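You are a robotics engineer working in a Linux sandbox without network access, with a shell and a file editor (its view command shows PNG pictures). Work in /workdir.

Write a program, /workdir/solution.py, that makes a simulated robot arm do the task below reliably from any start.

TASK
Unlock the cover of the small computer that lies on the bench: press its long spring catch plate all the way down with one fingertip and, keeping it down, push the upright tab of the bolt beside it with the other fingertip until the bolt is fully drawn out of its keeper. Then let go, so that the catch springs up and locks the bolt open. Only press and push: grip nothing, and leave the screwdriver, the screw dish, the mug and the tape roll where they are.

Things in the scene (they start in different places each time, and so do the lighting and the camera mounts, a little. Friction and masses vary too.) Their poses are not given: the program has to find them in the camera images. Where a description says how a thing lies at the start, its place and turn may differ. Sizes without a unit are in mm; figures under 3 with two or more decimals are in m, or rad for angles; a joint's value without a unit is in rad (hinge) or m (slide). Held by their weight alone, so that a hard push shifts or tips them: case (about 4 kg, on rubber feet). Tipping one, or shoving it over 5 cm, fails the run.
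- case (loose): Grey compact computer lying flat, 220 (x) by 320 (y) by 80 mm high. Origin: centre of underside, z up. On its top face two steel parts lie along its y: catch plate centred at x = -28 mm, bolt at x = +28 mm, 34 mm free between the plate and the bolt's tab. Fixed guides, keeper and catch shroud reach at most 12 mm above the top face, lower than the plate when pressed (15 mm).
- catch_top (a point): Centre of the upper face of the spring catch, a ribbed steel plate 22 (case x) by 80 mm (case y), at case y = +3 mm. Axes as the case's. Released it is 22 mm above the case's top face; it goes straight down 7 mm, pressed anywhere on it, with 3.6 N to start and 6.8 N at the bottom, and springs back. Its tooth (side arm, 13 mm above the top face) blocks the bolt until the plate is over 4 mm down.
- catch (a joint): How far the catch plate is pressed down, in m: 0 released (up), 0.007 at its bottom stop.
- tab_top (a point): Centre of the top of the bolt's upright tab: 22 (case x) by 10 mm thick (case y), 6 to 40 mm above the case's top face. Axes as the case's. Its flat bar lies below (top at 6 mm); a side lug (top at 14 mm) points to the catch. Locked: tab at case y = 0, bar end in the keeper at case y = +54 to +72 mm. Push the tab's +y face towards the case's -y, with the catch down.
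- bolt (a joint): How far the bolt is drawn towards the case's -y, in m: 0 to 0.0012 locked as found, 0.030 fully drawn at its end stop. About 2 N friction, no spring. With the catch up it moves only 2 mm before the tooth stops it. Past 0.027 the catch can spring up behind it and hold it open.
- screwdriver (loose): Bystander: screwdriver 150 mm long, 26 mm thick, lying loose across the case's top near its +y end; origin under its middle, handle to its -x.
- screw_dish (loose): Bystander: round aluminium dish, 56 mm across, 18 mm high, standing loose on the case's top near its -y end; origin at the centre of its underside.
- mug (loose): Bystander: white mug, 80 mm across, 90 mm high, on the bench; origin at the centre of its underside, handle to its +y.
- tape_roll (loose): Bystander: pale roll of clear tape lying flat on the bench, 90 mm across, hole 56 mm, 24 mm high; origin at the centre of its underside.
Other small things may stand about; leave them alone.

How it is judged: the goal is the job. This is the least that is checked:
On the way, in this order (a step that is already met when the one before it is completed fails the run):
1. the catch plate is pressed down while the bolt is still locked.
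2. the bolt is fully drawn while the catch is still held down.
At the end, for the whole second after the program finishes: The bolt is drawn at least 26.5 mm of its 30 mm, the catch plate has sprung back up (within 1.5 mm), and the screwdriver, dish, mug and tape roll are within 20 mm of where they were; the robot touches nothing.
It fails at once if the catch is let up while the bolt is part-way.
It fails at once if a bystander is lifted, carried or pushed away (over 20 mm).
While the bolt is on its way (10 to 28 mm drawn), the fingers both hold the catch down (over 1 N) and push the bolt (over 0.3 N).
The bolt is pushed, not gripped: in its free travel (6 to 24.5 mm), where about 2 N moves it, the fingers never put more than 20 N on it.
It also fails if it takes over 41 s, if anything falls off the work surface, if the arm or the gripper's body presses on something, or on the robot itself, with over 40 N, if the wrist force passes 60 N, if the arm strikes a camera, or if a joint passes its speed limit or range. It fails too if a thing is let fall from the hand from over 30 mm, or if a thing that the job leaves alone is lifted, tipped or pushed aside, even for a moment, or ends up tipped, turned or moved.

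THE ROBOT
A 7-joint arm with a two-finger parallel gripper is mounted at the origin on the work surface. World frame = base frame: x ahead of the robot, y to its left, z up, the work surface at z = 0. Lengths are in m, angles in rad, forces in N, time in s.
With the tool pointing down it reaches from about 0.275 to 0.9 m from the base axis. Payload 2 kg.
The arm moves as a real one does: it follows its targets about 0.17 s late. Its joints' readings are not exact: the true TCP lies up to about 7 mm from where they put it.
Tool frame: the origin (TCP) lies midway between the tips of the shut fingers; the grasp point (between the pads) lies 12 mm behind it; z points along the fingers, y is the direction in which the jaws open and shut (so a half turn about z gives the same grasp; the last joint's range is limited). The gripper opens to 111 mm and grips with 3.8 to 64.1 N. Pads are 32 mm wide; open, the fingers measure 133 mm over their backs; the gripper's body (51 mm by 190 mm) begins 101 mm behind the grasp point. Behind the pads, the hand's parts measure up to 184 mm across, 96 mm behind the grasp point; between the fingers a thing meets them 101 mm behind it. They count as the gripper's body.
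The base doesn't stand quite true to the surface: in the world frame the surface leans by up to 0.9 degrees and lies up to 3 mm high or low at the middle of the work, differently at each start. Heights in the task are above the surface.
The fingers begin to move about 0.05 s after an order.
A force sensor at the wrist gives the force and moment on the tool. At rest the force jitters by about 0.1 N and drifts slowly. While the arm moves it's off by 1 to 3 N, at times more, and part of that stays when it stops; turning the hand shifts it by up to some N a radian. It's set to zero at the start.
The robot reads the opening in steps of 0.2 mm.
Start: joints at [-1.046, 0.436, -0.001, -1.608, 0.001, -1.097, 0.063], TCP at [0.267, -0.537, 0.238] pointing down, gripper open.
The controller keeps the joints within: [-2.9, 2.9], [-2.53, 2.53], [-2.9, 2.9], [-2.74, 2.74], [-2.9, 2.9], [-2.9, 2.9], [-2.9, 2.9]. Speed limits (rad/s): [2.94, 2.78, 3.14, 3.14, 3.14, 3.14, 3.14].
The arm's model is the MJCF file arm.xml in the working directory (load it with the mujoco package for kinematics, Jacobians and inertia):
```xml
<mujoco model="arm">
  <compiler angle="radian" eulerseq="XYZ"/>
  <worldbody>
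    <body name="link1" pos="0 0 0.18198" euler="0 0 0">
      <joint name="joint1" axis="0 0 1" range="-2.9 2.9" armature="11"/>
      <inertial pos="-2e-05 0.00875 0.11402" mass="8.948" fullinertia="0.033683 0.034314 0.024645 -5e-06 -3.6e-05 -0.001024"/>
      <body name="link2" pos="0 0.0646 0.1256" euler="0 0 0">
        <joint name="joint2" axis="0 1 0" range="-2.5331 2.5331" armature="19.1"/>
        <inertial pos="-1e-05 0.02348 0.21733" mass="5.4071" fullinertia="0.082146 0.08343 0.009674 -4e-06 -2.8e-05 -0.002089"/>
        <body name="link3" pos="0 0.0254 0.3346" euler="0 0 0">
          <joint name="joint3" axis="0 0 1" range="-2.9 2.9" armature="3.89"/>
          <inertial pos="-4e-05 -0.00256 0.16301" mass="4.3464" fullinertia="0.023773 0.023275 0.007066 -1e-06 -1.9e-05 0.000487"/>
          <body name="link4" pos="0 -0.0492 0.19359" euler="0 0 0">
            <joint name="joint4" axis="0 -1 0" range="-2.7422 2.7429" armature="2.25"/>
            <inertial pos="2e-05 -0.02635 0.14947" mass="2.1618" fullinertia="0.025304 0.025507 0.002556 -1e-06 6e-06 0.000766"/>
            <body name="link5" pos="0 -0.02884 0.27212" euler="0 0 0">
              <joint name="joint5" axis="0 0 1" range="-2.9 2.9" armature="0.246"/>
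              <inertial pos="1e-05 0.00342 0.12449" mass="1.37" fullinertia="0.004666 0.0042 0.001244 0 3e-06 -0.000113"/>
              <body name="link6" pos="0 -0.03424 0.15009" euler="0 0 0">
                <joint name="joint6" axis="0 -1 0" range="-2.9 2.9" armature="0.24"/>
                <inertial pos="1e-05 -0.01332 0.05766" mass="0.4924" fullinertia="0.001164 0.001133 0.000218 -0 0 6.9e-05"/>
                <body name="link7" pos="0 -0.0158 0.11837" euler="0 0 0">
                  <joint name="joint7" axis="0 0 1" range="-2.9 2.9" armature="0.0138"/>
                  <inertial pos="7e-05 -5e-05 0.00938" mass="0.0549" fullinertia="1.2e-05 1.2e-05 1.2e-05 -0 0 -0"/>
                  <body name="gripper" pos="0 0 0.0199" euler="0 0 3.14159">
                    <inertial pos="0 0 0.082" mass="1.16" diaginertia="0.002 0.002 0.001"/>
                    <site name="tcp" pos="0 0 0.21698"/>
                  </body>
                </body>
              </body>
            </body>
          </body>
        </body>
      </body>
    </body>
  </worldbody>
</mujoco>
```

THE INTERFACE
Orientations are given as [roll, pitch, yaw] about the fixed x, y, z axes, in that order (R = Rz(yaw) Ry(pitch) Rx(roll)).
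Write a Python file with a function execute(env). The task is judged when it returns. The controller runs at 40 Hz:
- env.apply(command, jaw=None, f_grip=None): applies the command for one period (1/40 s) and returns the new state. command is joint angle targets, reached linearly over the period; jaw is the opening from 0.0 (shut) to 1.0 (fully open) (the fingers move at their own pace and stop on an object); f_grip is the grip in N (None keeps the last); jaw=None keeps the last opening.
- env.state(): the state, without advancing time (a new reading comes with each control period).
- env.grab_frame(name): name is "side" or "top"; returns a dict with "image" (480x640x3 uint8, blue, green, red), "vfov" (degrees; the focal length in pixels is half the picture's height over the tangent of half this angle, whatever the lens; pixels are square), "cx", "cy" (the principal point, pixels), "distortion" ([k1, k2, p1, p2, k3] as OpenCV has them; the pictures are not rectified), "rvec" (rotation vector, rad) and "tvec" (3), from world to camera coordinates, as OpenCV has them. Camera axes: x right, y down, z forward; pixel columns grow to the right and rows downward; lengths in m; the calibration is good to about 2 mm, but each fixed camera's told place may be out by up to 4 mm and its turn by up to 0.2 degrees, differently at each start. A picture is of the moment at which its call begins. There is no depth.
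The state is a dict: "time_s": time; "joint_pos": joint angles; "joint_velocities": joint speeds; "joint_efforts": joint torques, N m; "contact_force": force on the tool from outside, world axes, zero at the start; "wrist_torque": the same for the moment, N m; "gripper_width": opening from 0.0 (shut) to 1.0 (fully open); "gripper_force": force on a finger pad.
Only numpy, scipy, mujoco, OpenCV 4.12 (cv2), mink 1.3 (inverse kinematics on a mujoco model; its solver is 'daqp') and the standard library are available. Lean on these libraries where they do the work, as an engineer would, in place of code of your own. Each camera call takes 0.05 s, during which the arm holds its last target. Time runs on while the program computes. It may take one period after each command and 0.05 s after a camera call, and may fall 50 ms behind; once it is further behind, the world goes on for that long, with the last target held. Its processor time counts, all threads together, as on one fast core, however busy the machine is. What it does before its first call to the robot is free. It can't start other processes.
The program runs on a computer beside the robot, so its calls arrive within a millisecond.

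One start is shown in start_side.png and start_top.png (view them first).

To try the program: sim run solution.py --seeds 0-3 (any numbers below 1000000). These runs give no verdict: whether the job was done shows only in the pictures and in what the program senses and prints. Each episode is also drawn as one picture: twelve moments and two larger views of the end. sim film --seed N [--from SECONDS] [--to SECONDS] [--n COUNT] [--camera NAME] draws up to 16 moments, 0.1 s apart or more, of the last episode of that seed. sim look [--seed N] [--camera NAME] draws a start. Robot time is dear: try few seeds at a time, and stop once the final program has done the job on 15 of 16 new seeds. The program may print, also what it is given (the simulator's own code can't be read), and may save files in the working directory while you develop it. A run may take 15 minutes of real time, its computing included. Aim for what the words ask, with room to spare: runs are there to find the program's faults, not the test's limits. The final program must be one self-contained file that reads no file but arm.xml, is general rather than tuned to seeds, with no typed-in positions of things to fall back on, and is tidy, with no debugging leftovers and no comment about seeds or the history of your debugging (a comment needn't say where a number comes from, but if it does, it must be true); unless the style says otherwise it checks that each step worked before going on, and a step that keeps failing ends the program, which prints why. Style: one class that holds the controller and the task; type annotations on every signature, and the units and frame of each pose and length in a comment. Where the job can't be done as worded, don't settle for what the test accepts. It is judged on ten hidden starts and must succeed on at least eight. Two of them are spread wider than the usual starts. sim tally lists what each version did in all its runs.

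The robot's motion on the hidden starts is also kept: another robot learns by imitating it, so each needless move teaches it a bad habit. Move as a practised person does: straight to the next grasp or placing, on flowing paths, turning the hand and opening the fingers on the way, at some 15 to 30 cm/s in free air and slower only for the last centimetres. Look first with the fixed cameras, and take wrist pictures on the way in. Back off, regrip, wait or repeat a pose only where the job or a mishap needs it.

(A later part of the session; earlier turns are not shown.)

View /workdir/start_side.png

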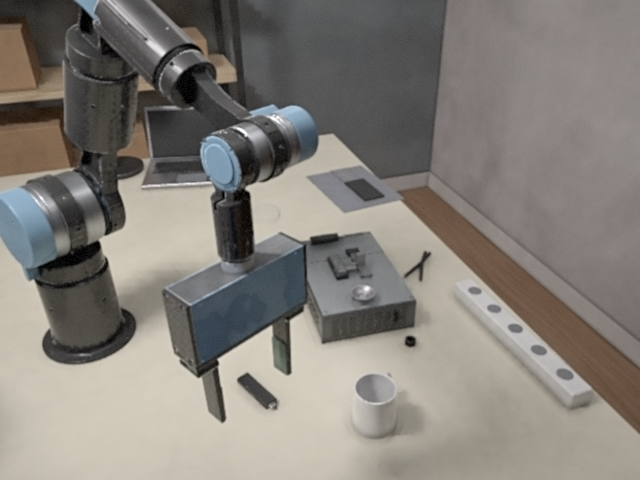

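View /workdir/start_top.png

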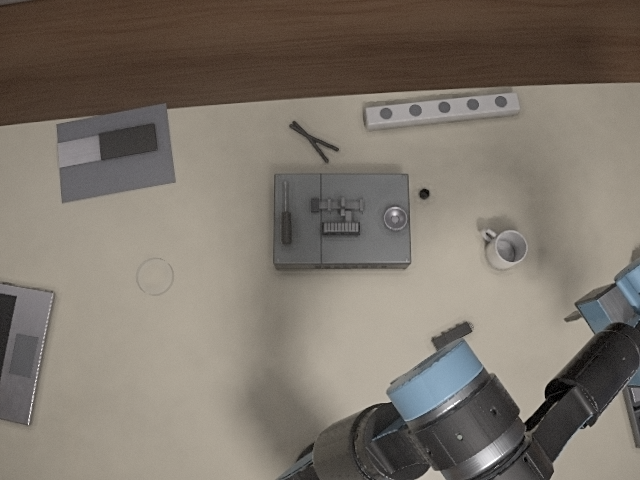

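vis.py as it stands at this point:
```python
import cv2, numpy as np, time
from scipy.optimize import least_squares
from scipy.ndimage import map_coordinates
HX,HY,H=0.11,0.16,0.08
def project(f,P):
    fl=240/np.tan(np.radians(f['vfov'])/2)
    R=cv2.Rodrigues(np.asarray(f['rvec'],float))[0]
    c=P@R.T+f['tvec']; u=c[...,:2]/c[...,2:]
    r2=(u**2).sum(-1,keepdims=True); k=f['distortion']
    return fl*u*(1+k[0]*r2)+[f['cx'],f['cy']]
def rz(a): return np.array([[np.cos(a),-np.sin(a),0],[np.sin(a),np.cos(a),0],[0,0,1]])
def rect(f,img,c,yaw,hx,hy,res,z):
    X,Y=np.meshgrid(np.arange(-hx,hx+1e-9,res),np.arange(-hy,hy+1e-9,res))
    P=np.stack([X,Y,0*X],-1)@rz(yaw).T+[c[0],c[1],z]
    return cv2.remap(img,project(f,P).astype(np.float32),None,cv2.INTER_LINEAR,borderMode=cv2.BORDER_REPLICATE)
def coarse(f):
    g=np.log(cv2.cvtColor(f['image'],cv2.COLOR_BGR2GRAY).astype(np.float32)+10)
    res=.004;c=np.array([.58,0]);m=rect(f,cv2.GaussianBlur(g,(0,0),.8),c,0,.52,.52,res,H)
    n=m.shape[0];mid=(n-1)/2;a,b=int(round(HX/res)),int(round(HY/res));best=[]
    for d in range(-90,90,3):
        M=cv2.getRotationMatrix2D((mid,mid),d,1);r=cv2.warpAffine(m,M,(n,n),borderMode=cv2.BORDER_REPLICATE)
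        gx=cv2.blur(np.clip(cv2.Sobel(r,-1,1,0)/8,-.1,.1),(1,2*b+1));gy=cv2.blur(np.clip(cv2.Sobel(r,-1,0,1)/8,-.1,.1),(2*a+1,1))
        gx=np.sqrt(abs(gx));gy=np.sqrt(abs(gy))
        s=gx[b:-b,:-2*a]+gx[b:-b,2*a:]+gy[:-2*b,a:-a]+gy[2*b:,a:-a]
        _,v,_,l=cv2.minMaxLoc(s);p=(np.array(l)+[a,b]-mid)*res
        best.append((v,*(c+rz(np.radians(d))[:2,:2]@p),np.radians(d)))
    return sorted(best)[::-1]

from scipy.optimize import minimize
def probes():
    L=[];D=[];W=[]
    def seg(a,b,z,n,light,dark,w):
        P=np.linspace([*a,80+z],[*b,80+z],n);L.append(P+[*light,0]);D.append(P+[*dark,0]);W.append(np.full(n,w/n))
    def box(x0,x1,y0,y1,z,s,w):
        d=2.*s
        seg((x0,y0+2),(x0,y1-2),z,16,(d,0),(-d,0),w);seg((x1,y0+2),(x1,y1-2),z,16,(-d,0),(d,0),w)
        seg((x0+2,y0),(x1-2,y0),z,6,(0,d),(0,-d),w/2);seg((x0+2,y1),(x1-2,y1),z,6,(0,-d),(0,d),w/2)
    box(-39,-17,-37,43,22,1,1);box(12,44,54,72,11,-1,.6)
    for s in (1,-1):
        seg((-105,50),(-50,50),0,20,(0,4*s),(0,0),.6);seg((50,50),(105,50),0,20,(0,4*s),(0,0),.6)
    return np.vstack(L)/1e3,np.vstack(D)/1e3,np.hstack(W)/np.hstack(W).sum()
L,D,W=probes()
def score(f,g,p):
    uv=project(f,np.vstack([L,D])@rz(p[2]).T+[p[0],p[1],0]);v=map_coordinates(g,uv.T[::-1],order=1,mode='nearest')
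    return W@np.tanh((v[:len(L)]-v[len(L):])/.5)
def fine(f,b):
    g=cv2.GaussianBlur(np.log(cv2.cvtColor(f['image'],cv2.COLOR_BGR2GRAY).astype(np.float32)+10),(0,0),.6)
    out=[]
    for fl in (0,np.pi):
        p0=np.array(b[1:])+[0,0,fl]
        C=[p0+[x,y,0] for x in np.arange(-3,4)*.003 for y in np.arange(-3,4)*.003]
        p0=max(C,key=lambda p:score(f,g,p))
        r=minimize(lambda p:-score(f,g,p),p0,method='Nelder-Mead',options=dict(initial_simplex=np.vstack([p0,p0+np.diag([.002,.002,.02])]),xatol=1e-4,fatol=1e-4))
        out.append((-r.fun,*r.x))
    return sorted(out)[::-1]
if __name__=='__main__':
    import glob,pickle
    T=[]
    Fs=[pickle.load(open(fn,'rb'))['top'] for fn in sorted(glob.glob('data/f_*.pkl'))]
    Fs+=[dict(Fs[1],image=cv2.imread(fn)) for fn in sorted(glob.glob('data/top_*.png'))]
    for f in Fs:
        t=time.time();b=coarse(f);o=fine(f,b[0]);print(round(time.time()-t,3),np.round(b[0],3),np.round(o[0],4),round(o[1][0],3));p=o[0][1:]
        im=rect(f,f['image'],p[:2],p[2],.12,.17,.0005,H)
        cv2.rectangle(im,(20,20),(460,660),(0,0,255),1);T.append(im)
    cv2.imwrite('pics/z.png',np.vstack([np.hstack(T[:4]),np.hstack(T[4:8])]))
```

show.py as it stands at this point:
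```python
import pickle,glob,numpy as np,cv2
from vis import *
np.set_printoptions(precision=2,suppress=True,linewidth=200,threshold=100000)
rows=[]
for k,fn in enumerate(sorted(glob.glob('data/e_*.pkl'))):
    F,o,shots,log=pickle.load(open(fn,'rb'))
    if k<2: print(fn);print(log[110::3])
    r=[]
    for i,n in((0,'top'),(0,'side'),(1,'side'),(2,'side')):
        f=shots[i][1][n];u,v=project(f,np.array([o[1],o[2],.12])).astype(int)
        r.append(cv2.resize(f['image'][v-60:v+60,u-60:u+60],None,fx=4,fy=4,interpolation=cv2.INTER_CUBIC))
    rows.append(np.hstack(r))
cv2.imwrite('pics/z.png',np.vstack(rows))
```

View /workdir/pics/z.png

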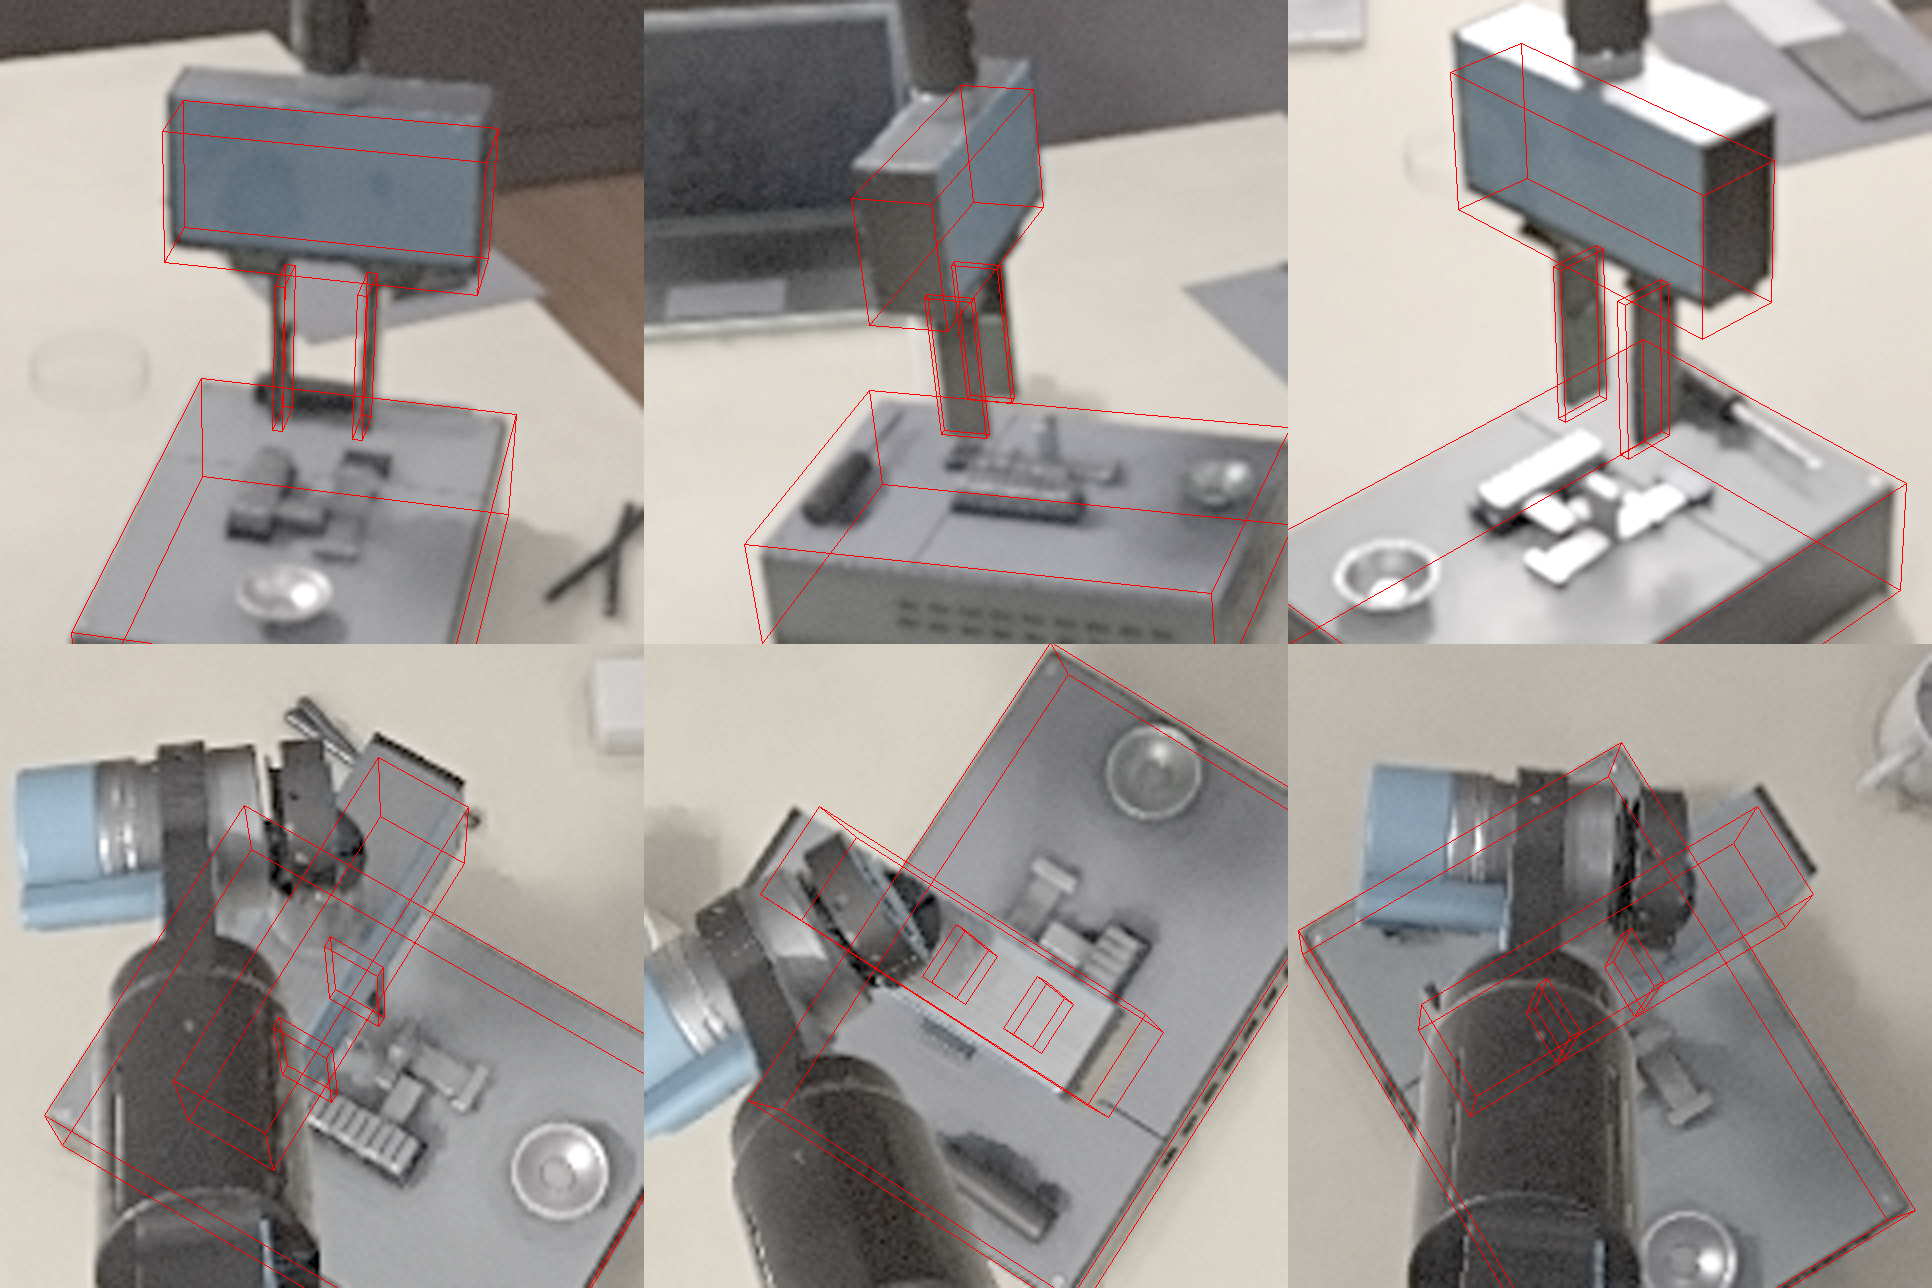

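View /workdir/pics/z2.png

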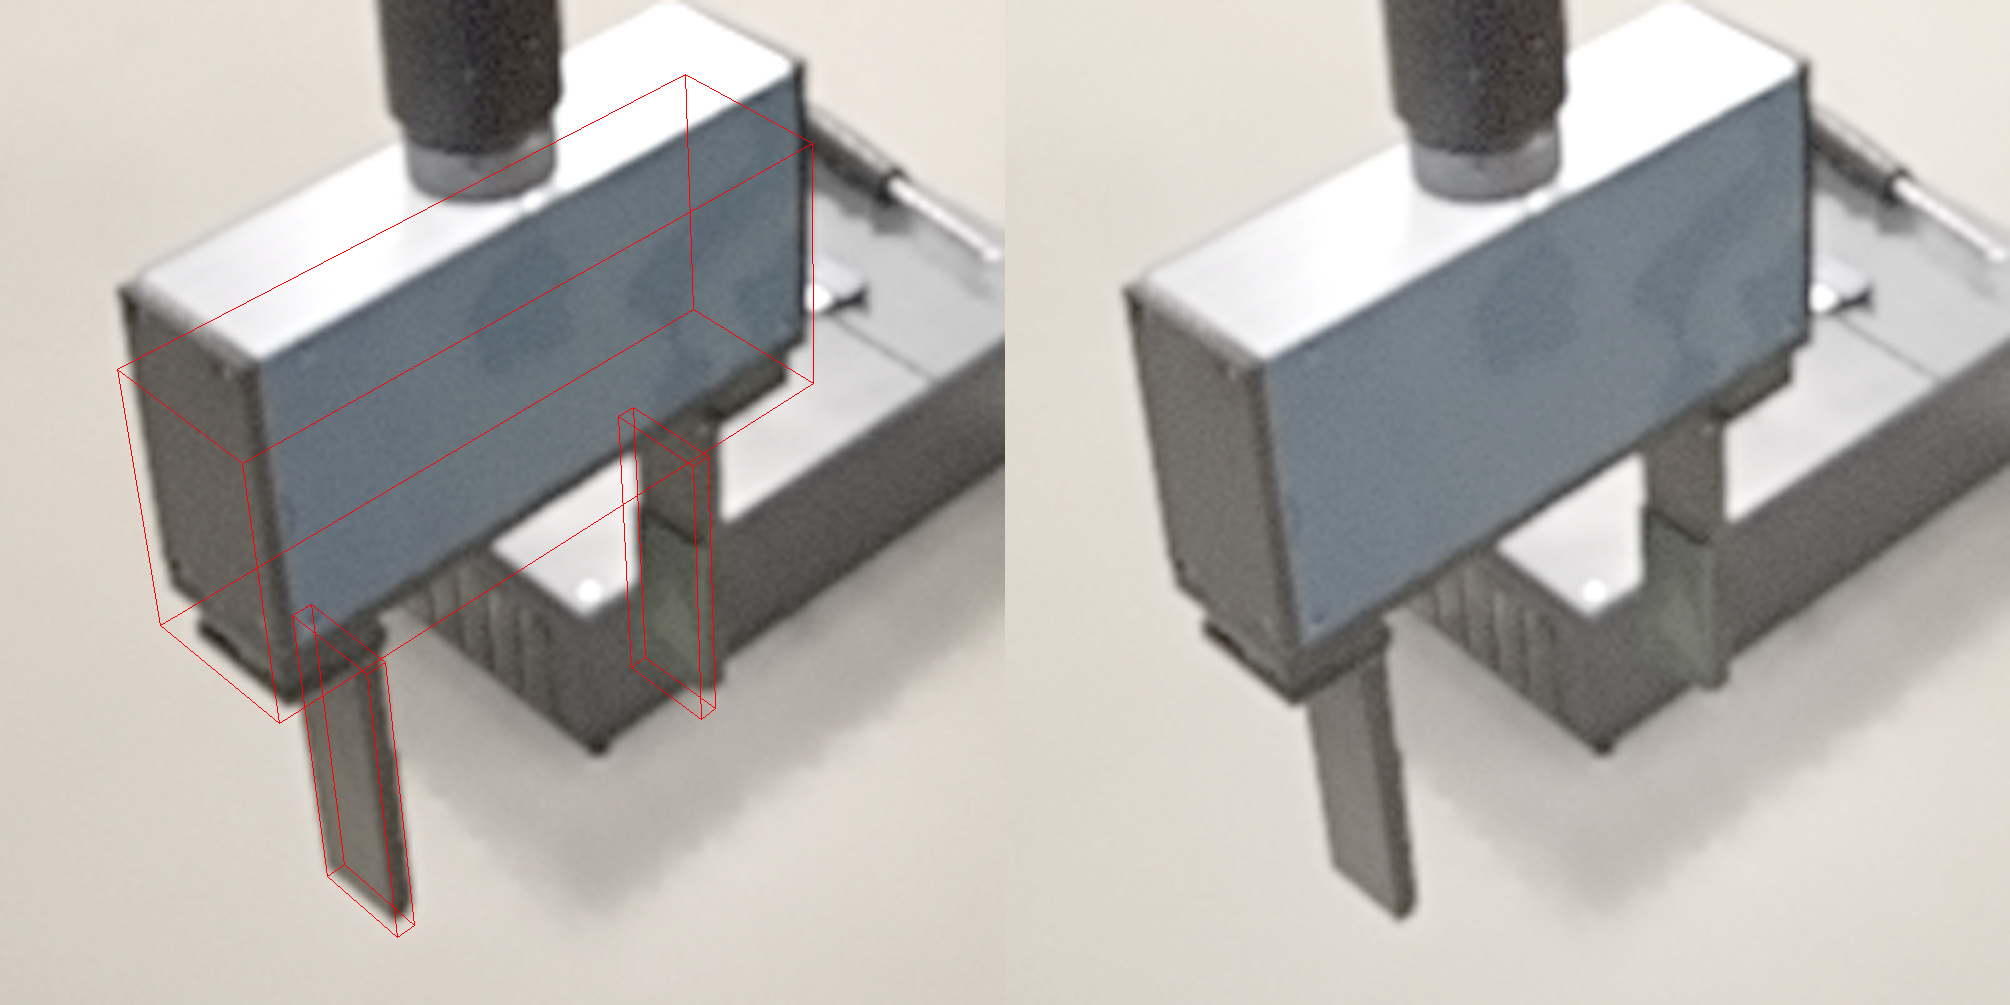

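```bash
cd /workdir; cat > solution.py <<'E'
"""Unlock the computer's cover: hold the catch down with one fingertip, push the bolt with the other.

The jaws are opened to the spacing of the catch plate and the bolt's tab. One fingertip presses the
plate to its stop; the hand then slides along the plate, so that the other pushes the tab ahead of it.

Units are m, rad, N and s throughout. Frames:
  world  the robot's base frame;
  case   the case's axes, with the origin at the centre of its top face;
  tool   origin at the TCP, z along the fingers, y along the jaws' travel.
"""
from __future__ import annotations

from itertools import product
from typing import Any, Callable

import cv2
import mink
import mujoco
import numpy as np
from scipy.ndimage import map_coordinates
from scipy.optimize import minimize
from scipy.spatial.transform import Rotation

Array = np.ndarray
Frame = dict[str, Any]  # a picture with its calibration, from env.grab_frame

DT = 1 / 40  # s, control period

# The case (m, case frame).
CASE_HALF = (0.110, 0.160)
CASE_HEIGHT = 0.080
PLATE_RECT = (-0.039, -0.017, -0.037, 0.043)  # x from, x to, y from, y to
PLATE_Z = 0.022
KEEPER_RECT = (0.012, 0.044, 0.054, 0.072)
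KEEPER_Z = 0.011
SEAM_Y = 0.0495  # the dark line across the top face
PART_X = 0.028  # the plate is centred at -PART_X, the tab at +PART_X
TAB_FACE_Y = 0.005
CATCH_TRAVEL = 0.007
BOLT_TRAVEL = 0.030

# The hand (m, tool frame).
JAW_SPAN = 0.111
FINGER_HALF_WIDTH = 0.015
FINGER_LENGTH = 0.100
FINGER_THICKNESS = (0.006, 0.011)  # at the tip, at the root
BODY_HALF = (0.0255, 0.094)
BODY_Z = (-0.120, -0.217)
JAW_OPENING = 2 * PART_X - FINGER_THICKNESS[0]  # centres the fingertips on the plate and the tab

# TCP way points (m, case frame).
TAB_CONTACT_Y = TAB_FACE_Y + FINGER_HALF_WIDTH
LANDING_Y = TAB_CONTACT_Y + 0.009
HOVER_Z = 0.060
CLEAR_Z = 0.090

# Forces (N).
GRIP = 40.0  # only keeps the fingers stiff: there is nothing between them
TOUCH = 1.5
HOLD = 11.0  # the catch's spring gives 6.8 N at the bottom
HOLD_MIN = 8.5
TAB_TOUCH = 1.0
TAB_STOP = 5.0  # the bolt runs at about 2 N
TAB_LIMIT = 12.0
WRIST_LIMIT = 40.0
HOLD_GAIN = 4e-4  # m/s of height per N of error in the holding force


class StepFailed(Exception):
    """A step did not have its effect, and it is safe to lift off and try again."""


class Abort(Exception):
    """The job cannot go on."""


class CoverUnlocker:
    """The arm's controller, the vision and the task."""

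    def __init__(self, env: Any) -> None:
        self.env = env
        self.model = mujoco.MjModel.from_xml_path("arm.xml")
        self.sensed = mujoco.MjData(self.model)  # the arm as its joints read
        self.ik = mink.Configuration(self.model)  # the arm as commanded
        self.tcp_task = mink.FrameTask("tcp", "site", position_cost=1.0, orientation_cost=0.5)
        self.elbow_task = mink.PostureTask(self.model, cost=[0, 0, 0.02, 0, 0.02, 0, 0])
        self.elbow_task.set_target(np.zeros(7))
        self.origin = np.zeros(3)  # m, world: the case frame's origin, as the arm must aim for it
        self.axes = np.eye(3)  # rotation from case to world
        self.target = np.zeros(3)  # m, case: commanded TCP
        self.wrench_zero = np.zeros(6)  # N and N m, world: the wrist's reading in free air
        self.read(env.state())
        self.ik.update(self.state["joint_pos"])
        self.yaw = self.tool_yaw()  # rad, world: commanded direction of the tool's x

    # ---------------------------------------------------------------- the task

    def run(self) -> None:
        """Do the job, or print why it could not be done."""
        try:
            self.find_case()
            self.approach()
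            for shift in ((0.0, 0.0), (0.005, 0.004), (-0.005, 0.004)):  # m, case x and y
                try:
                    self.sight_hand()
                    released_z = self.press_catch(np.array([shift[0], LANDING_Y + shift[1]]))
                    drawn = self.draw_bolt()
                    self.let_go(released_z)
                    print(f"Unlocked: bolt pushed {1e3 * drawn:.0f} mm to its stop, catch up again.")
                    return
                except StepFailed as failure:
                    print(f"Attempt failed: {failure}.")
                    self.back_off()
            raise Abort("three attempts failed")
        except Abort as reason:
            print(f"Stopped: {reason}.")

    def approach(self) -> None:
        """Arc over to above the latch, turning the hand and setting the jaws on the way."""
        start = self.tcp()
        end = np.array([0.0, LANDING_Y, HOVER_Z])
        bend = np.append(end[:2] + 0.1 * (start - end)[:2], start[2])
        first_yaw, turn = self.yaw, self.hand_turn()
        duration = max(np.linalg.norm(end - start) / 0.22, abs(turn) / 0.9, 1.0)
        for u in self.ramp(duration):
            self.yaw = first_yaw + u * turn
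            self.step((1 - u) ** 3 * start + u * (1 - u) * ((1 - u) * (2 * start + bend) + 3 * u * bend)
                      + u**3 * end)

    def hand_turn(self) -> float:
        """The smallest turn (rad, about world z) that lays the jaws along the case's x within joint 7's range."""
        case_yaw = np.arctan2(self.axes[1, 0], self.axes[0, 0])
        turn = (case_yaw - self.yaw) % np.pi - np.pi / 2
        here = self.sensed.site("tcp").xpos
        swing = np.arctan2(self.origin[1], self.origin[0]) - np.arctan2(here[1], here[0])
        last_joint = self.ik.q[6] + swing - turn
        return turn if abs(last_joint) < 2.5 else turn + np.pi * np.sign(last_joint)

    def press_catch(self, spot: Array) -> float:
        """Press the plate to its stop with the TCP at spot (m, case x and y).

        Returns the TCP's height (m, case) at which the fingertip met the released plate.
        """
        start = self.target.copy()
        readings = []
        while self.pad_load() < TOUCH:
            readings.append(self.raw_wrench())
            self.wrench_zero = np.median(readings[-10:], axis=0)
            elapsed, height = len(readings) * DT, self.target[2]
            if height < PLATE_Z - 0.018:
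                raise StepFailed("the fingertip found nothing to press")
            speed = min(np.interp(height - PLATE_Z, (0.002, 0.022), (0.018, 0.070)), 0.4 * elapsed)
            across = start[:2] + self.ease(elapsed / 0.4) * (spot - start[:2])
            self.step(np.append(across, height - speed * DT))
        released_z = self.tcp()[2]
        if released_z > PLATE_Z + 0.011:
            raise StepFailed("a fingertip met something above the plate")

        bottom_z = released_z - CATCH_TRAVEL
        for _ in range(int(3.0 / DT)):
            if self.wrench()[2] > HOLD_MIN:
                break
            speed = np.clip(12.0 * (self.target[2] - bottom_z), 0.003, 0.018)
            self.step(self.target - [0.0, 0.0, speed * DT])
        sunk = released_z - self.tcp()[2]
        if abs(sunk - CATCH_TRAVEL) > 0.002 or self.wrench()[2] < HOLD_MIN:
            raise StepFailed(f"the fingertip sank {1e3 * sunk:.1f} mm, which is not the catch's travel")
        return released_z

    def draw_bolt(self) -> float:
        """Slide towards the case's -y, holding the catch down, until the bolt is at its stop.

        Returns how far (m) the tab was pushed.
        """
        pushes, speed = [], 0.0
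        met_y = None  # m, case: the TCP's y when the finger met the tab
        for _ in range(int(10.0 / DT)):
            y = self.tcp()[1]
            pushes.append(self.tab_force())
            push = np.mean(pushes[-3:])
            if push < TAB_TOUCH:
                met_y = None if met_y is None or met_y - y < 0.004 else met_y
            elif met_y is None:
                met_y = y
            drawn = 0.0 if met_y is None else met_y - y
            if push > TAB_STOP and drawn > BOLT_TRAVEL - 0.004:
                return drawn
            if push > TAB_LIMIT:
                if drawn < 0.004:
                    raise StepFailed("the bolt is still blocked")
                raise Abort(f"the bolt jammed after {1e3 * drawn:.0f} mm; the catch is kept down")
            if y < TAB_CONTACT_Y - BOLT_TRAVEL - 0.014:
                if met_y is None:
                    raise StepFailed("the finger missed the tab")
                raise Abort("the bolt's end stop was not felt; the catch is kept down")
            cruise = np.interp(BOLT_TRAVEL - drawn, (0.004, 0.012), (0.012, 0.030))
            speed = min(cruise, speed + 0.1 * DT)
            rise = HOLD_GAIN * (self.wrench()[2] - HOLD)
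            self.step(self.target + DT * np.array([0.0, -speed, rise]))
        raise Abort("the hand does not slide along the plate")

    def let_go(self, released_z: float) -> None:
        """Ease off the tab and lift clear, feeling the plate follow up to released_z (m, case)."""
        start = self.target.copy()
        free_y = self.tcp()[1] + 0.003
        followed_z = start[2]
        for u in np.arange(DT, 1.5, DT):
            y = start[1] + self.ease(u / 0.35) * (free_y - start[1])
            z = start[2] + self.ease(u / 1.5) * (CLEAR_Z - start[2])
            self.step(np.array([start[0], y, z]))
            if self.pad_load() > TOUCH:
                followed_z = self.tcp()[2]
        self.dwell(0.2)
        if followed_z < released_z - 0.0025:
            raise Abort("the catch did not spring all the way up")
        if self.pad_load() > TOUCH:
            raise Abort("a finger still touches something")

    def back_off(self) -> None:
        """After a failed attempt, lift off and return to the hover point."""
        self.glide(np.append(self.tcp()[:2] + [0.0, 0.002], HOVER_Z), 0.9)
        self.glide(np.array([0.0, LANDING_Y, HOVER_Z]), 0.6)

    # ---------------------------------------------------------------- motion and force

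    def step(self, target: Array) -> None:
        """Command the TCP, pointing down, to target (m, case) for one period."""
        self.target = target
        self.tcp_task.set_target(mink.SE3.from_rotation_and_translation(
            mink.SO3.from_rpy_radians(np.pi, 0.0, self.yaw), self.origin + self.axes @ target))
        for _ in range(2):
            change = mink.solve_ik(self.ik, [self.tcp_task, self.elbow_task], 1.0, "daqp", damping=1e-6)
            self.ik.integrate_inplace(change, 1.0)
        self.read(self.env.apply(self.ik.q, jaw=JAW_OPENING / JAW_SPAN, f_grip=GRIP))
        if np.linalg.norm(self.wrench()[:3]) > WRIST_LIMIT:
            self.env.apply(self.state["joint_pos"])
            raise Abort("the force on the wrist is too high")

    def glide(self, end: Array, duration: float) -> None:
        """Move in a straight line to end (m, case) in duration (s)."""
        start = self.target.copy()
        for u in self.ramp(duration):
            self.step(start + u * (end - start))

    def dwell(self, duration: float) -> None:
        """Hold the target for duration (s), while the arm catches up with it."""
        self.glide(self.target, duration)

    @staticmethod
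    def ease(u: float) -> float:
        """A smooth step from 0 to 1 as u goes from 0 to 1."""
        return 0.5 - 0.5 * np.cos(np.pi * min(u, 1.0))

    @staticmethod
    def ramp(duration: float) -> Array:
        """Progress from 0 to 1, one value a period: speeds up, cruises and slows down over duration (s)."""
        u = np.linspace(0.0, 1.0, int(duration / DT) + 2)[1:-1]
        speed = np.sin(0.5 * np.pi * np.minimum(np.minimum(u, 1 - u) / 0.28, 1.0)) ** 2
        return np.cumsum(speed) / speed.sum()

    def read(self, state: dict[str, Any]) -> None:
        """Take in a new reading of the robot."""
        self.state = state
        self.sensed.qpos[:] = state["joint_pos"]
        mujoco.mj_kinematics(self.model, self.sensed)

    def tcp(self) -> Array:
        """The sensed TCP (m, case)."""
        return self.axes.T @ (self.sensed.site("tcp").xpos - self.origin)

    def tool_yaw(self) -> float:
        """The sensed direction of the tool's x (rad, about world z)."""
        rotation = self.sensed.site("tcp").xmat.reshape(3, 3)
        return float(np.arctan2(rotation[1, 0], rotation[0, 0]))

    def raw_wrench(self) -> Array:
        """The wrist's force and moment as read (N and N m, world)."""
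        return np.concatenate([self.state["contact_force"], self.state["wrist_torque"]])

    def wrench(self) -> Array:
        """The force and moment on the tool from contact (N and N m, case)."""
        return ((self.raw_wrench() - self.wrench_zero).reshape(2, 3) @ self.axes).ravel()

    def pad_load(self) -> float:
        """The load (N) on both fingertips together; the robot reports the mean of the two."""
        return 2.0 * self.state["gripper_force"]

    def tab_force(self) -> float:
        """The push (N) on the tab: the moment about z tells it from the other finger's drag on the plate."""
        wrench = self.wrench()
        return 0.5 * (wrench[1] + wrench[5] / PART_X)

    # ---------------------------------------------------------------- finding the case

    def find_case(self) -> None:
        """Set the case frame from the top camera: the outline roughly, then the latch exactly."""
        for _ in range(3):
            frame = self.env.grab_frame("top")
            score, pose = self.locate_case(frame)
            if score > 0.3:
                self.origin = np.array([pose[0], pose[1], CASE_HEIGHT])
                self.axes = self.about_z(pose[2])
                self.read(self.env.state())
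                return
        raise Abort("the case was not found in the top camera's picture")

    def locate_case(self, frame: Frame) -> tuple[float, Array]:
        """The best match of the latch (0 to 1) and the case's pose there (world x, y in m, yaw in rad)."""
        shade = self.log_brightness(frame["image"].mean(axis=2))
        probes, weights = self.latch_probes()

        def mismatch(pose: Array) -> float:
            points = probes @ self.about_z(pose[2]).T + [pose[0], pose[1], CASE_HEIGHT]
            light, dark = self.sample(shade, self.project(frame, points))
            return -float(weights @ np.tanh(2.0 * (light - dark)))

        best = (0.0, np.zeros(3))
        nudges = [np.array([x, y, 0.0]) * 0.003 for x, y in product(range(-3, 4), repeat=2)]
        for outline in self.case_outlines(frame, shade):
            for flip in (0.0, np.pi):
                guess = min((outline + [0.0, 0.0, flip] + nudge for nudge in nudges), key=mismatch)
                simplex = np.vstack([guess, guess + np.diag([0.002, 0.002, 0.02])])
                fit = minimize(mismatch, guess, method="Nelder-Mead",
                               options={"initial_simplex": simplex, "xatol": 1e-4, "fatol": 1e-4})
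                if -fit.fun > best[0]:
                    best = (-fit.fun, fit.x)
            if best[0] > 0.42:
                break
        return best

    def case_outlines(self, frame: Frame, shade: Array) -> list[Array]:
        """Poses (world x, y in m, yaw in rad) of rectangles as large as the case's top, best first."""
        cell, size = 0.004, 261  # a plan view (m per cell, cells a side) of the space within reach
        centre, middle = np.array([0.58, 0.0]), (size - 1) / 2
        x, y = np.meshgrid(*[(np.arange(size) - middle) * cell + c for c in centre])
        plan = self.sample(shade, self.project(frame, np.dstack([x, y, np.full_like(x, CASE_HEIGHT)])))
        a, b = (round(half / cell) for half in CASE_HALF)
        found = []
        for degrees in range(-90, 90, 3):
            turned = cv2.warpAffine(plan, cv2.getRotationMatrix2D((middle, middle), degrees, 1.0),
                                    (size, size), borderMode=cv2.BORDER_REPLICATE)
            sides, ends = (
                np.sqrt(np.abs(cv2.blur(np.clip(cv2.Sobel(turned, -1, *order) / 8, -0.1, 0.1), length)))
                for order, length in (((1, 0), (1, 2 * b + 1)), ((0, 1), (2 * a + 1, 1))))
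            match = sides[b:-b, :-2 * a] + sides[b:-b, 2 * a:] + ends[:-2 * b, a:-a] + ends[2 * b:, a:-a]
            _, score, _, peak = cv2.minMaxLoc(match)
            yaw = np.radians(degrees)
            place = centre + self.about_z(yaw)[:2, :2] @ ((np.add(peak, (a, b)) - middle) * cell)
            found.append((score, np.append(place, yaw)))
        return [pose for _, pose in sorted(found, key=lambda item: -item[0])[:20]]

    @staticmethod
    def latch_probes() -> tuple[Array, Array]:
        """Points (m, case) on the light [0] and dark [1] side of the latch's edges, and each pair's weight."""
        strips = []  # start, end, step to the light side, step to the dark side, pairs, weight
        for (x0, x1, y0, y1), z, inward, weight in ((PLATE_RECT, PLATE_Z, 0.002, 1.0),
                                                    (KEEPER_RECT, KEEPER_Z, -0.002, 0.6)):
            for x, y, d in ((x0, y0, inward), (x1, y1, -inward)):
                strips.append(((x, y0 + 0.002, z), (x, y1 - 0.002, z), (d, 0, 0), (-d, 0, 0), 16, weight))
                strips.append(((x0 + 0.002, y, z), (x1 - 0.002, y, z), (0, d, 0), (0, -d, 0), 6, weight / 2))
        for side, d in product((-1, 1), (-0.004, 0.004)):
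            strips.append(((side * 0.05, SEAM_Y, 0), (side * 0.105, SEAM_Y, 0), (0, d, 0), (0, 0, 0), 20, 0.6))
        probes = np.concatenate([np.linspace(start, end, n) + np.array([light, dark])[:, None]
                                 for start, end, light, dark, n, _ in strips], axis=1)
        weights = np.concatenate([np.full(n, weight / n) for *_, n, weight in strips])
        return probes, weights / weights.sum()

    # ---------------------------------------------------------------- sighting the hand

    def sight_hand(self) -> None:
        """Cancel the arm's and the cameras' errors by seeing hand and case in the same pictures."""
        views = {}
        for name in ("top", "side"):
            self.read(self.env.state())
            views[name] = (self.env.grab_frame(name), self.hand_parts(), self.arm_capsules())
        error = self.hand_error(views)
        self.origin = self.origin - error
        self.target = self.target + self.axes.T @ error
        self.read(self.env.state())

    def hand_error(self, views: dict[str, tuple[Frame, list[Array], list[tuple[Array, Array, float]]]]) -> Array:
        """How far (m, world) the hand is, relative to the case, from where its joints put it."""
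        scorers = []
        for name, (frame, parts, capsules) in views.items():
            shade = self.log_brightness(frame["image"][..., 2])  # the blue housing is dark in red light
            if name == "side":
                frame = self.aligned_to_case(frame, shade)
            else:
                parts = parts[:1]  # from above the body hides the fingers
            pixels, normals, centres = self.hand_outline(frame, parts, capsules)
            gradients = np.stack([self.project(frame, centres + d) - self.project(frame, centres)
                                  for d in 1e-3 * np.eye(3)], axis=-1) / 1e-3  # pixels per m
            scorers.append((self.edge_scorer(shade, pixels, normals, 0.5),
                            np.einsum("ni,nij->nj", normals, gradients)))

        def match(errors: Array) -> Array:
            prior = 0.5 * np.sum((errors / 0.005) ** 2, axis=1)
            return sum(score(errors @ slopes.T) for score, slopes in scorers) - 0.5 * prior

        return self.grid_search(match, 3, 0.016, 0.002)

    def aligned_to_case(self, frame: Frame, shade: Array) -> Frame:
        """The frame with its principal point moved so that the case appears where it is believed to be."""
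        corners = np.array([(-1, -1), (1, -1), (1, 1), (-1, 1)]) * CASE_HALF
        top = np.column_stack([corners, np.zeros(4)]) @ self.axes.T + self.origin
        edges = [(top[i - 1], top[i]) for i in range(4)]
        columns = self.project(frame, top)[:, 0]
        edges += [(top[i], top[i] - [0.0, 0.0, 0.07]) for i in (columns.argmin(), columns.argmax())]
        pixels, normals = self.edge_pieces([self.project(frame, np.array(edge)) for edge in edges])
        score = self.edge_scorer(shade, pixels, normals, 1.0)
        shift = self.grid_search(lambda shifts: score(shifts @ normals.T), 2, 9.0, 0.75)
        return {**frame, "cx": frame["cx"] + shift[0], "cy": frame["cy"] + shift[1]}

    def hand_parts(self) -> list[Array]:
        """The corners (m, world) of the gripper's body and of each finger, as the joints read."""
        inner = 0.5 * JAW_SPAN * self.state["gripper_width"]
        parts = [[(sx * BODY_HALF[0], sy * BODY_HALF[1], z) for sx, sy, z in product((-1, 1), (-1, 1), BODY_Z)]]
        for side in (-1, 1):
            parts.append([(sx * FINGER_HALF_WIDTH, side * y, z) for sx in (-1, 1)
                          for z, thickness in zip((0.0, -FINGER_LENGTH), FINGER_THICKNESS)
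                          for y in (inner, inner + thickness)])
        tcp = self.sensed.site("tcp")
        return [np.array(part) @ tcp.xmat.reshape(3, 3).T + tcp.xpos for part in parts]

    def arm_capsules(self) -> list[tuple[Array, Array, float]]:
        """Capsules (ends and radius, m, world) around the links that can hide the gripper's body."""
        elbow, wrist, flange = (self.sensed.body(name).xpos.copy() for name in ("link4", "link6", "gripper"))
        wrist_axis = self.sensed.body("link6").xmat.reshape(3, 3)[:, 1]
        return [(elbow, 0.3 * elbow + 0.7 * wrist, 0.07), (wrist, wrist + 0.075 * wrist_axis, 0.055),
                (wrist, flange + [0.0, 0.0, 0.02], 0.04)]

    def hand_outline(self, frame: Frame, parts: list[Array],
                     capsules: list[tuple[Array, Array, float]]) -> tuple[Array, Array, Array]:
        """Visible pieces of the hand's silhouette: pixels, outward normals and their parts' centres (m, world)."""
        hulls = [cv2.convexHull(self.project(frame, part).astype(np.float32))[:, 0] for part in parts]
        arm = np.zeros(frame["image"].shape[:2], np.uint8)
        for start, end, radius in capsules:
            a, b, beside = self.project(frame, np.array([start, end, end + [radius, 0.0, 0.0]]))
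            cv2.line(arm, a.astype(int), b.astype(int), 1, int(2 * np.linalg.norm(beside - b)))
        outline = []
        for part, hull in zip(parts, hulls):
            hidden = arm.copy()
            for other in hulls:
                if other is not hull:
                    cv2.fillConvexPoly(hidden, other.round().astype(np.int32), 1)
            pixels, normals = self.edge_pieces(list(zip(np.roll(hull, 1, axis=0), hull)))
            seen = ~self.sample(hidden, pixels + 1.5 * normals[:, None]).any(axis=1)
            outline.append((pixels[seen], normals[seen], np.tile(part.mean(axis=0), (seen.sum(), 1))))
        return tuple(np.concatenate(column) for column in zip(*outline))

    # ---------------------------------------------------------------- picture tools

    @staticmethod
    def edge_pieces(edges: list[Any]) -> tuple[Array, Array]:
        """Cut edges (pairs of pixels) into short pieces: five pixels along each, and its unit normal."""
        pixels, normals = [], []
        for start, end in edges:
            length = np.linalg.norm(end - start)
            count = round(length / 6)
            pixels.append(np.linspace(start, end, 5 * count + 2)[1:-1].reshape(count, 5, 2))
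            normals.append(np.tile((end - start)[::-1] * [1, -1] / max(length, 1.0), (count, 1)))
        return np.concatenate(pixels), np.concatenate(normals)

    def edge_scorer(self, shade: Array, pixels: Array, normals: Array, reverse: float) -> Callable[[Array], Array]:
        """A function that rates shifts (pixels; a row per trial) of the pieces along their normals.

        An edge that brightens along the normal counts in full, one that darkens by the factor reverse.
        """
        reach, pitch = 14.0, 0.25  # pixels
        along = np.arange(-reach - 1, reach + 1.1, pitch)
        profiles = self.sample(shade, pixels[:, :, None] + along[:, None] * normals[:, None, None]).mean(axis=1)
        contrast = profiles[:, 8:] - profiles[:, :-8]
        strength = np.sqrt(np.maximum(contrast, -reverse * contrast) + 0.02)

        def score(shifts: Array) -> Array:
            index = np.clip(((shifts + reach) / pitch + 0.5).astype(int), 0, strength.shape[1] - 1)
            return strength[np.arange(len(strength)), index].sum(axis=1)

        return score

    @staticmethod
    def grid_search(score: Callable[[Array], Array], axes: int, reach: float, pitch: float) -> Array:
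        """The point within reach of zero that scores highest: on a grid, then on a finer one around its best."""
        best = np.zeros(axes)
        for span, step in ((reach, pitch), (pitch, pitch / 4)):
            line = np.arange(-span, span + step / 2, step)
            trials = best + np.stack(np.meshgrid(*[line] * axes), axis=-1).reshape(-1, axes)
            best = trials[np.argmax(score(trials))]
        return best

    @staticmethod
    def project(frame: Frame, points: Array) -> Array:
        """The pixels (column, row) at which points (m, world) appear."""
        focal = 0.5 * frame["image"].shape[0] / np.tan(0.5 * np.radians(frame["vfov"]))
        seen = points @ cv2.Rodrigues(np.asarray(frame["rvec"], float))[0].T + frame["tvec"]
        x, y = seen[..., 0] / seen[..., 2], seen[..., 1] / seen[..., 2]
        k1, k2, p1, p2, k3 = frame["distortion"]
        r2 = x * x + y * y
        radial = 1 + r2 * (k1 + r2 * (k2 + r2 * k3))
        return np.stack([focal * (x * radial + 2 * p1 * x * y + p2 * (r2 + 2 * x * x)) + frame["cx"],
                         focal * (y * radial + 2 * p2 * x * y + p1 * (r2 + 2 * y * y)) + frame["cy"]], axis=-1)

    @staticmethod
    def sample(image: Array, pixels: Array) -> Array:
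        """The image's values at pixels (column, row), interpolated."""
        return map_coordinates(image, [pixels[..., 1], pixels[..., 0]], order=1, mode="nearest")

    @staticmethod
    def log_brightness(channel: Array) -> Array:
        """Smoothed log brightness, in which an edge's contrast does not depend on the lighting."""
        return cv2.GaussianBlur(np.log(channel.astype(np.float32) + 10.0), (0, 0), 0.6)

    @staticmethod
    def about_z(angle: float) -> Array:
        """The matrix of a turn by angle (rad) about z."""
        return Rotation.from_euler("z", angle).as_matrix()


def execute(env: Any) -> None:
    """Entry point."""
    CoverUnlocker(env).run()
E
cat > mkdev.sh <<'E'
cat solution.py - > dev.py <<'X'

import pickle, time
class Dev(CoverUnlocker):
    def __init__(s,env):
        s.log=[];s.tag=0;s.rec={'looks':[]};super().__init__(env)
    def step(s,t):
        super().step(t);s.log.append([s.tag,s.state['time_s'],*(s.target*1e3),*(s.tcp()*1e3),*s.wrench()[:3],s.pad_load(),s.tab_force(),*s.state['joint_pos']])
    def locate_case(s,f):
        r=super().locate_case(f);s.rec['first']=f;s.rec['case']=r;print('case',round(r[0],2),r[1].round(3));return r
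    def hand_error(s,v):
        t=time.process_time();e=super().hand_error(v);s.rec['looks'].append((v,s.origin.copy(),s.axes.copy(),e,list(s.states[-2:])));print('err(case)',(s.axes.T@e*1e3).round(1),'cpu',round(time.process_time()-t,3));return e
    states=[]
    def hand_parts(s): s.states.append(s.state);return super().hand_parts()
    def press_catch(s,p):
        s.tag=1;z=super().press_catch(p);s.rec['z']=z;print('touch z',round(z*1e3,1),'sunk',round((z-s.tcp()[2])*1e3,1));return z
    def draw_bolt(s):
        s.tag=2;d=super().draw_bolt();s.rec['y']=s.tcp()[1];L=np.array(s.log);L=L[L[:,0]==2]
        print('stop y',round(s.tcp()[1]*1e3,1),'Fz',L[:,10].min().round(1),L[:,10].max().round(1),'Fy max',L[:,9].max().round(1),'z range',np.ptp(L[:,7]).round(2),'x',L[-1,5].round(1));s.rec['held']=s.env.grab_frame('side') if HELD else None;return d
    def let_go(s,z):
        s.tag=3;super().let_go(z);L=np.array(s.log);K=L[L[:,0]==3];print('followed',(K[K[:,11]>TOUCH][-1,7]-z*1e3).round(1),'tab max',L[L[:,0]>=2,12].max().round(1))
HELD=False
def execute(env):
    d=Dev(env);d.run();d.rec['log']=np.array(d.log);d.rec['end']={n:env.grab_frame(n) for n in('top','side')}
    pickle.dump(d.rec,open('data/r_%.5f.pkl'%d.rec['first']['tvec'][0],'wb'))
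X
E
cat > off.py <<'E'
import pickle,glob,numpy as np,cv2,solution as S,time
class Env:
    def state(s): return dict(joint_pos=np.zeros(7),gripper_width=1)
u=S.CoverUnlocker(Env())
if __name__=='__main__':
  for fn in sorted(glob.glob('data/e_*.pkl')):
    F,o,shots,log=pickle.load(open(fn,'rb'));sc,p=u.locate_case(F['top']);u.origin=np.array([*p[:2],.08]);u.axes=u.about_z(p[2])
    for s,fr in shots:
        u.read(s);t=time.time();e=u.hand_error({n:(fr[n],u.hand_parts(),u.arm_capsules()) for n in fr});print(round(sc,2),(u.axes.T@e*1e3).round(1),time.time()-t)
    print('touch z',log[log[:,-1]>.5][0,7],'stop y',log[log[:,0]==5][-1,6])
E
python off.py
```

```text
0.6 [3.1 2.6 5. ] 0.013941287994384766
0.6 [3.1 2.6 5.5] 0.012663841247558594
0.6 [3.  1.9 4. ] 0.009768962860107422
0.6 [3.1 2.6 5. ] 0.010523080825805664
touch z 20.21696899200233 stop y -12.949136481431982
0.55 [3.7 6.1 7. ] 0.00852060317993164
0.55 [1.4 5.1 7. ] 0.007995843887329102
0.55 [3.  6.3 7. ] 0.008888483047485352
0.55 [5.2 6.5 6. ] 0.00858616828918457
touch z 19.486953994974172 stop y -14.588313798585943
0.68 [2.4 4.9 7. ] 0.011205434799194336
0.68 [3.1 5.2 6.5] 0.009962320327758789
0.68 [2.2 5.6 6.5] 0.009690999984741211
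0.68 [2.2 5.6 7.5] 0.0105743408203125
touch z 16.505503672202728 stop y -15.295832155042168
```

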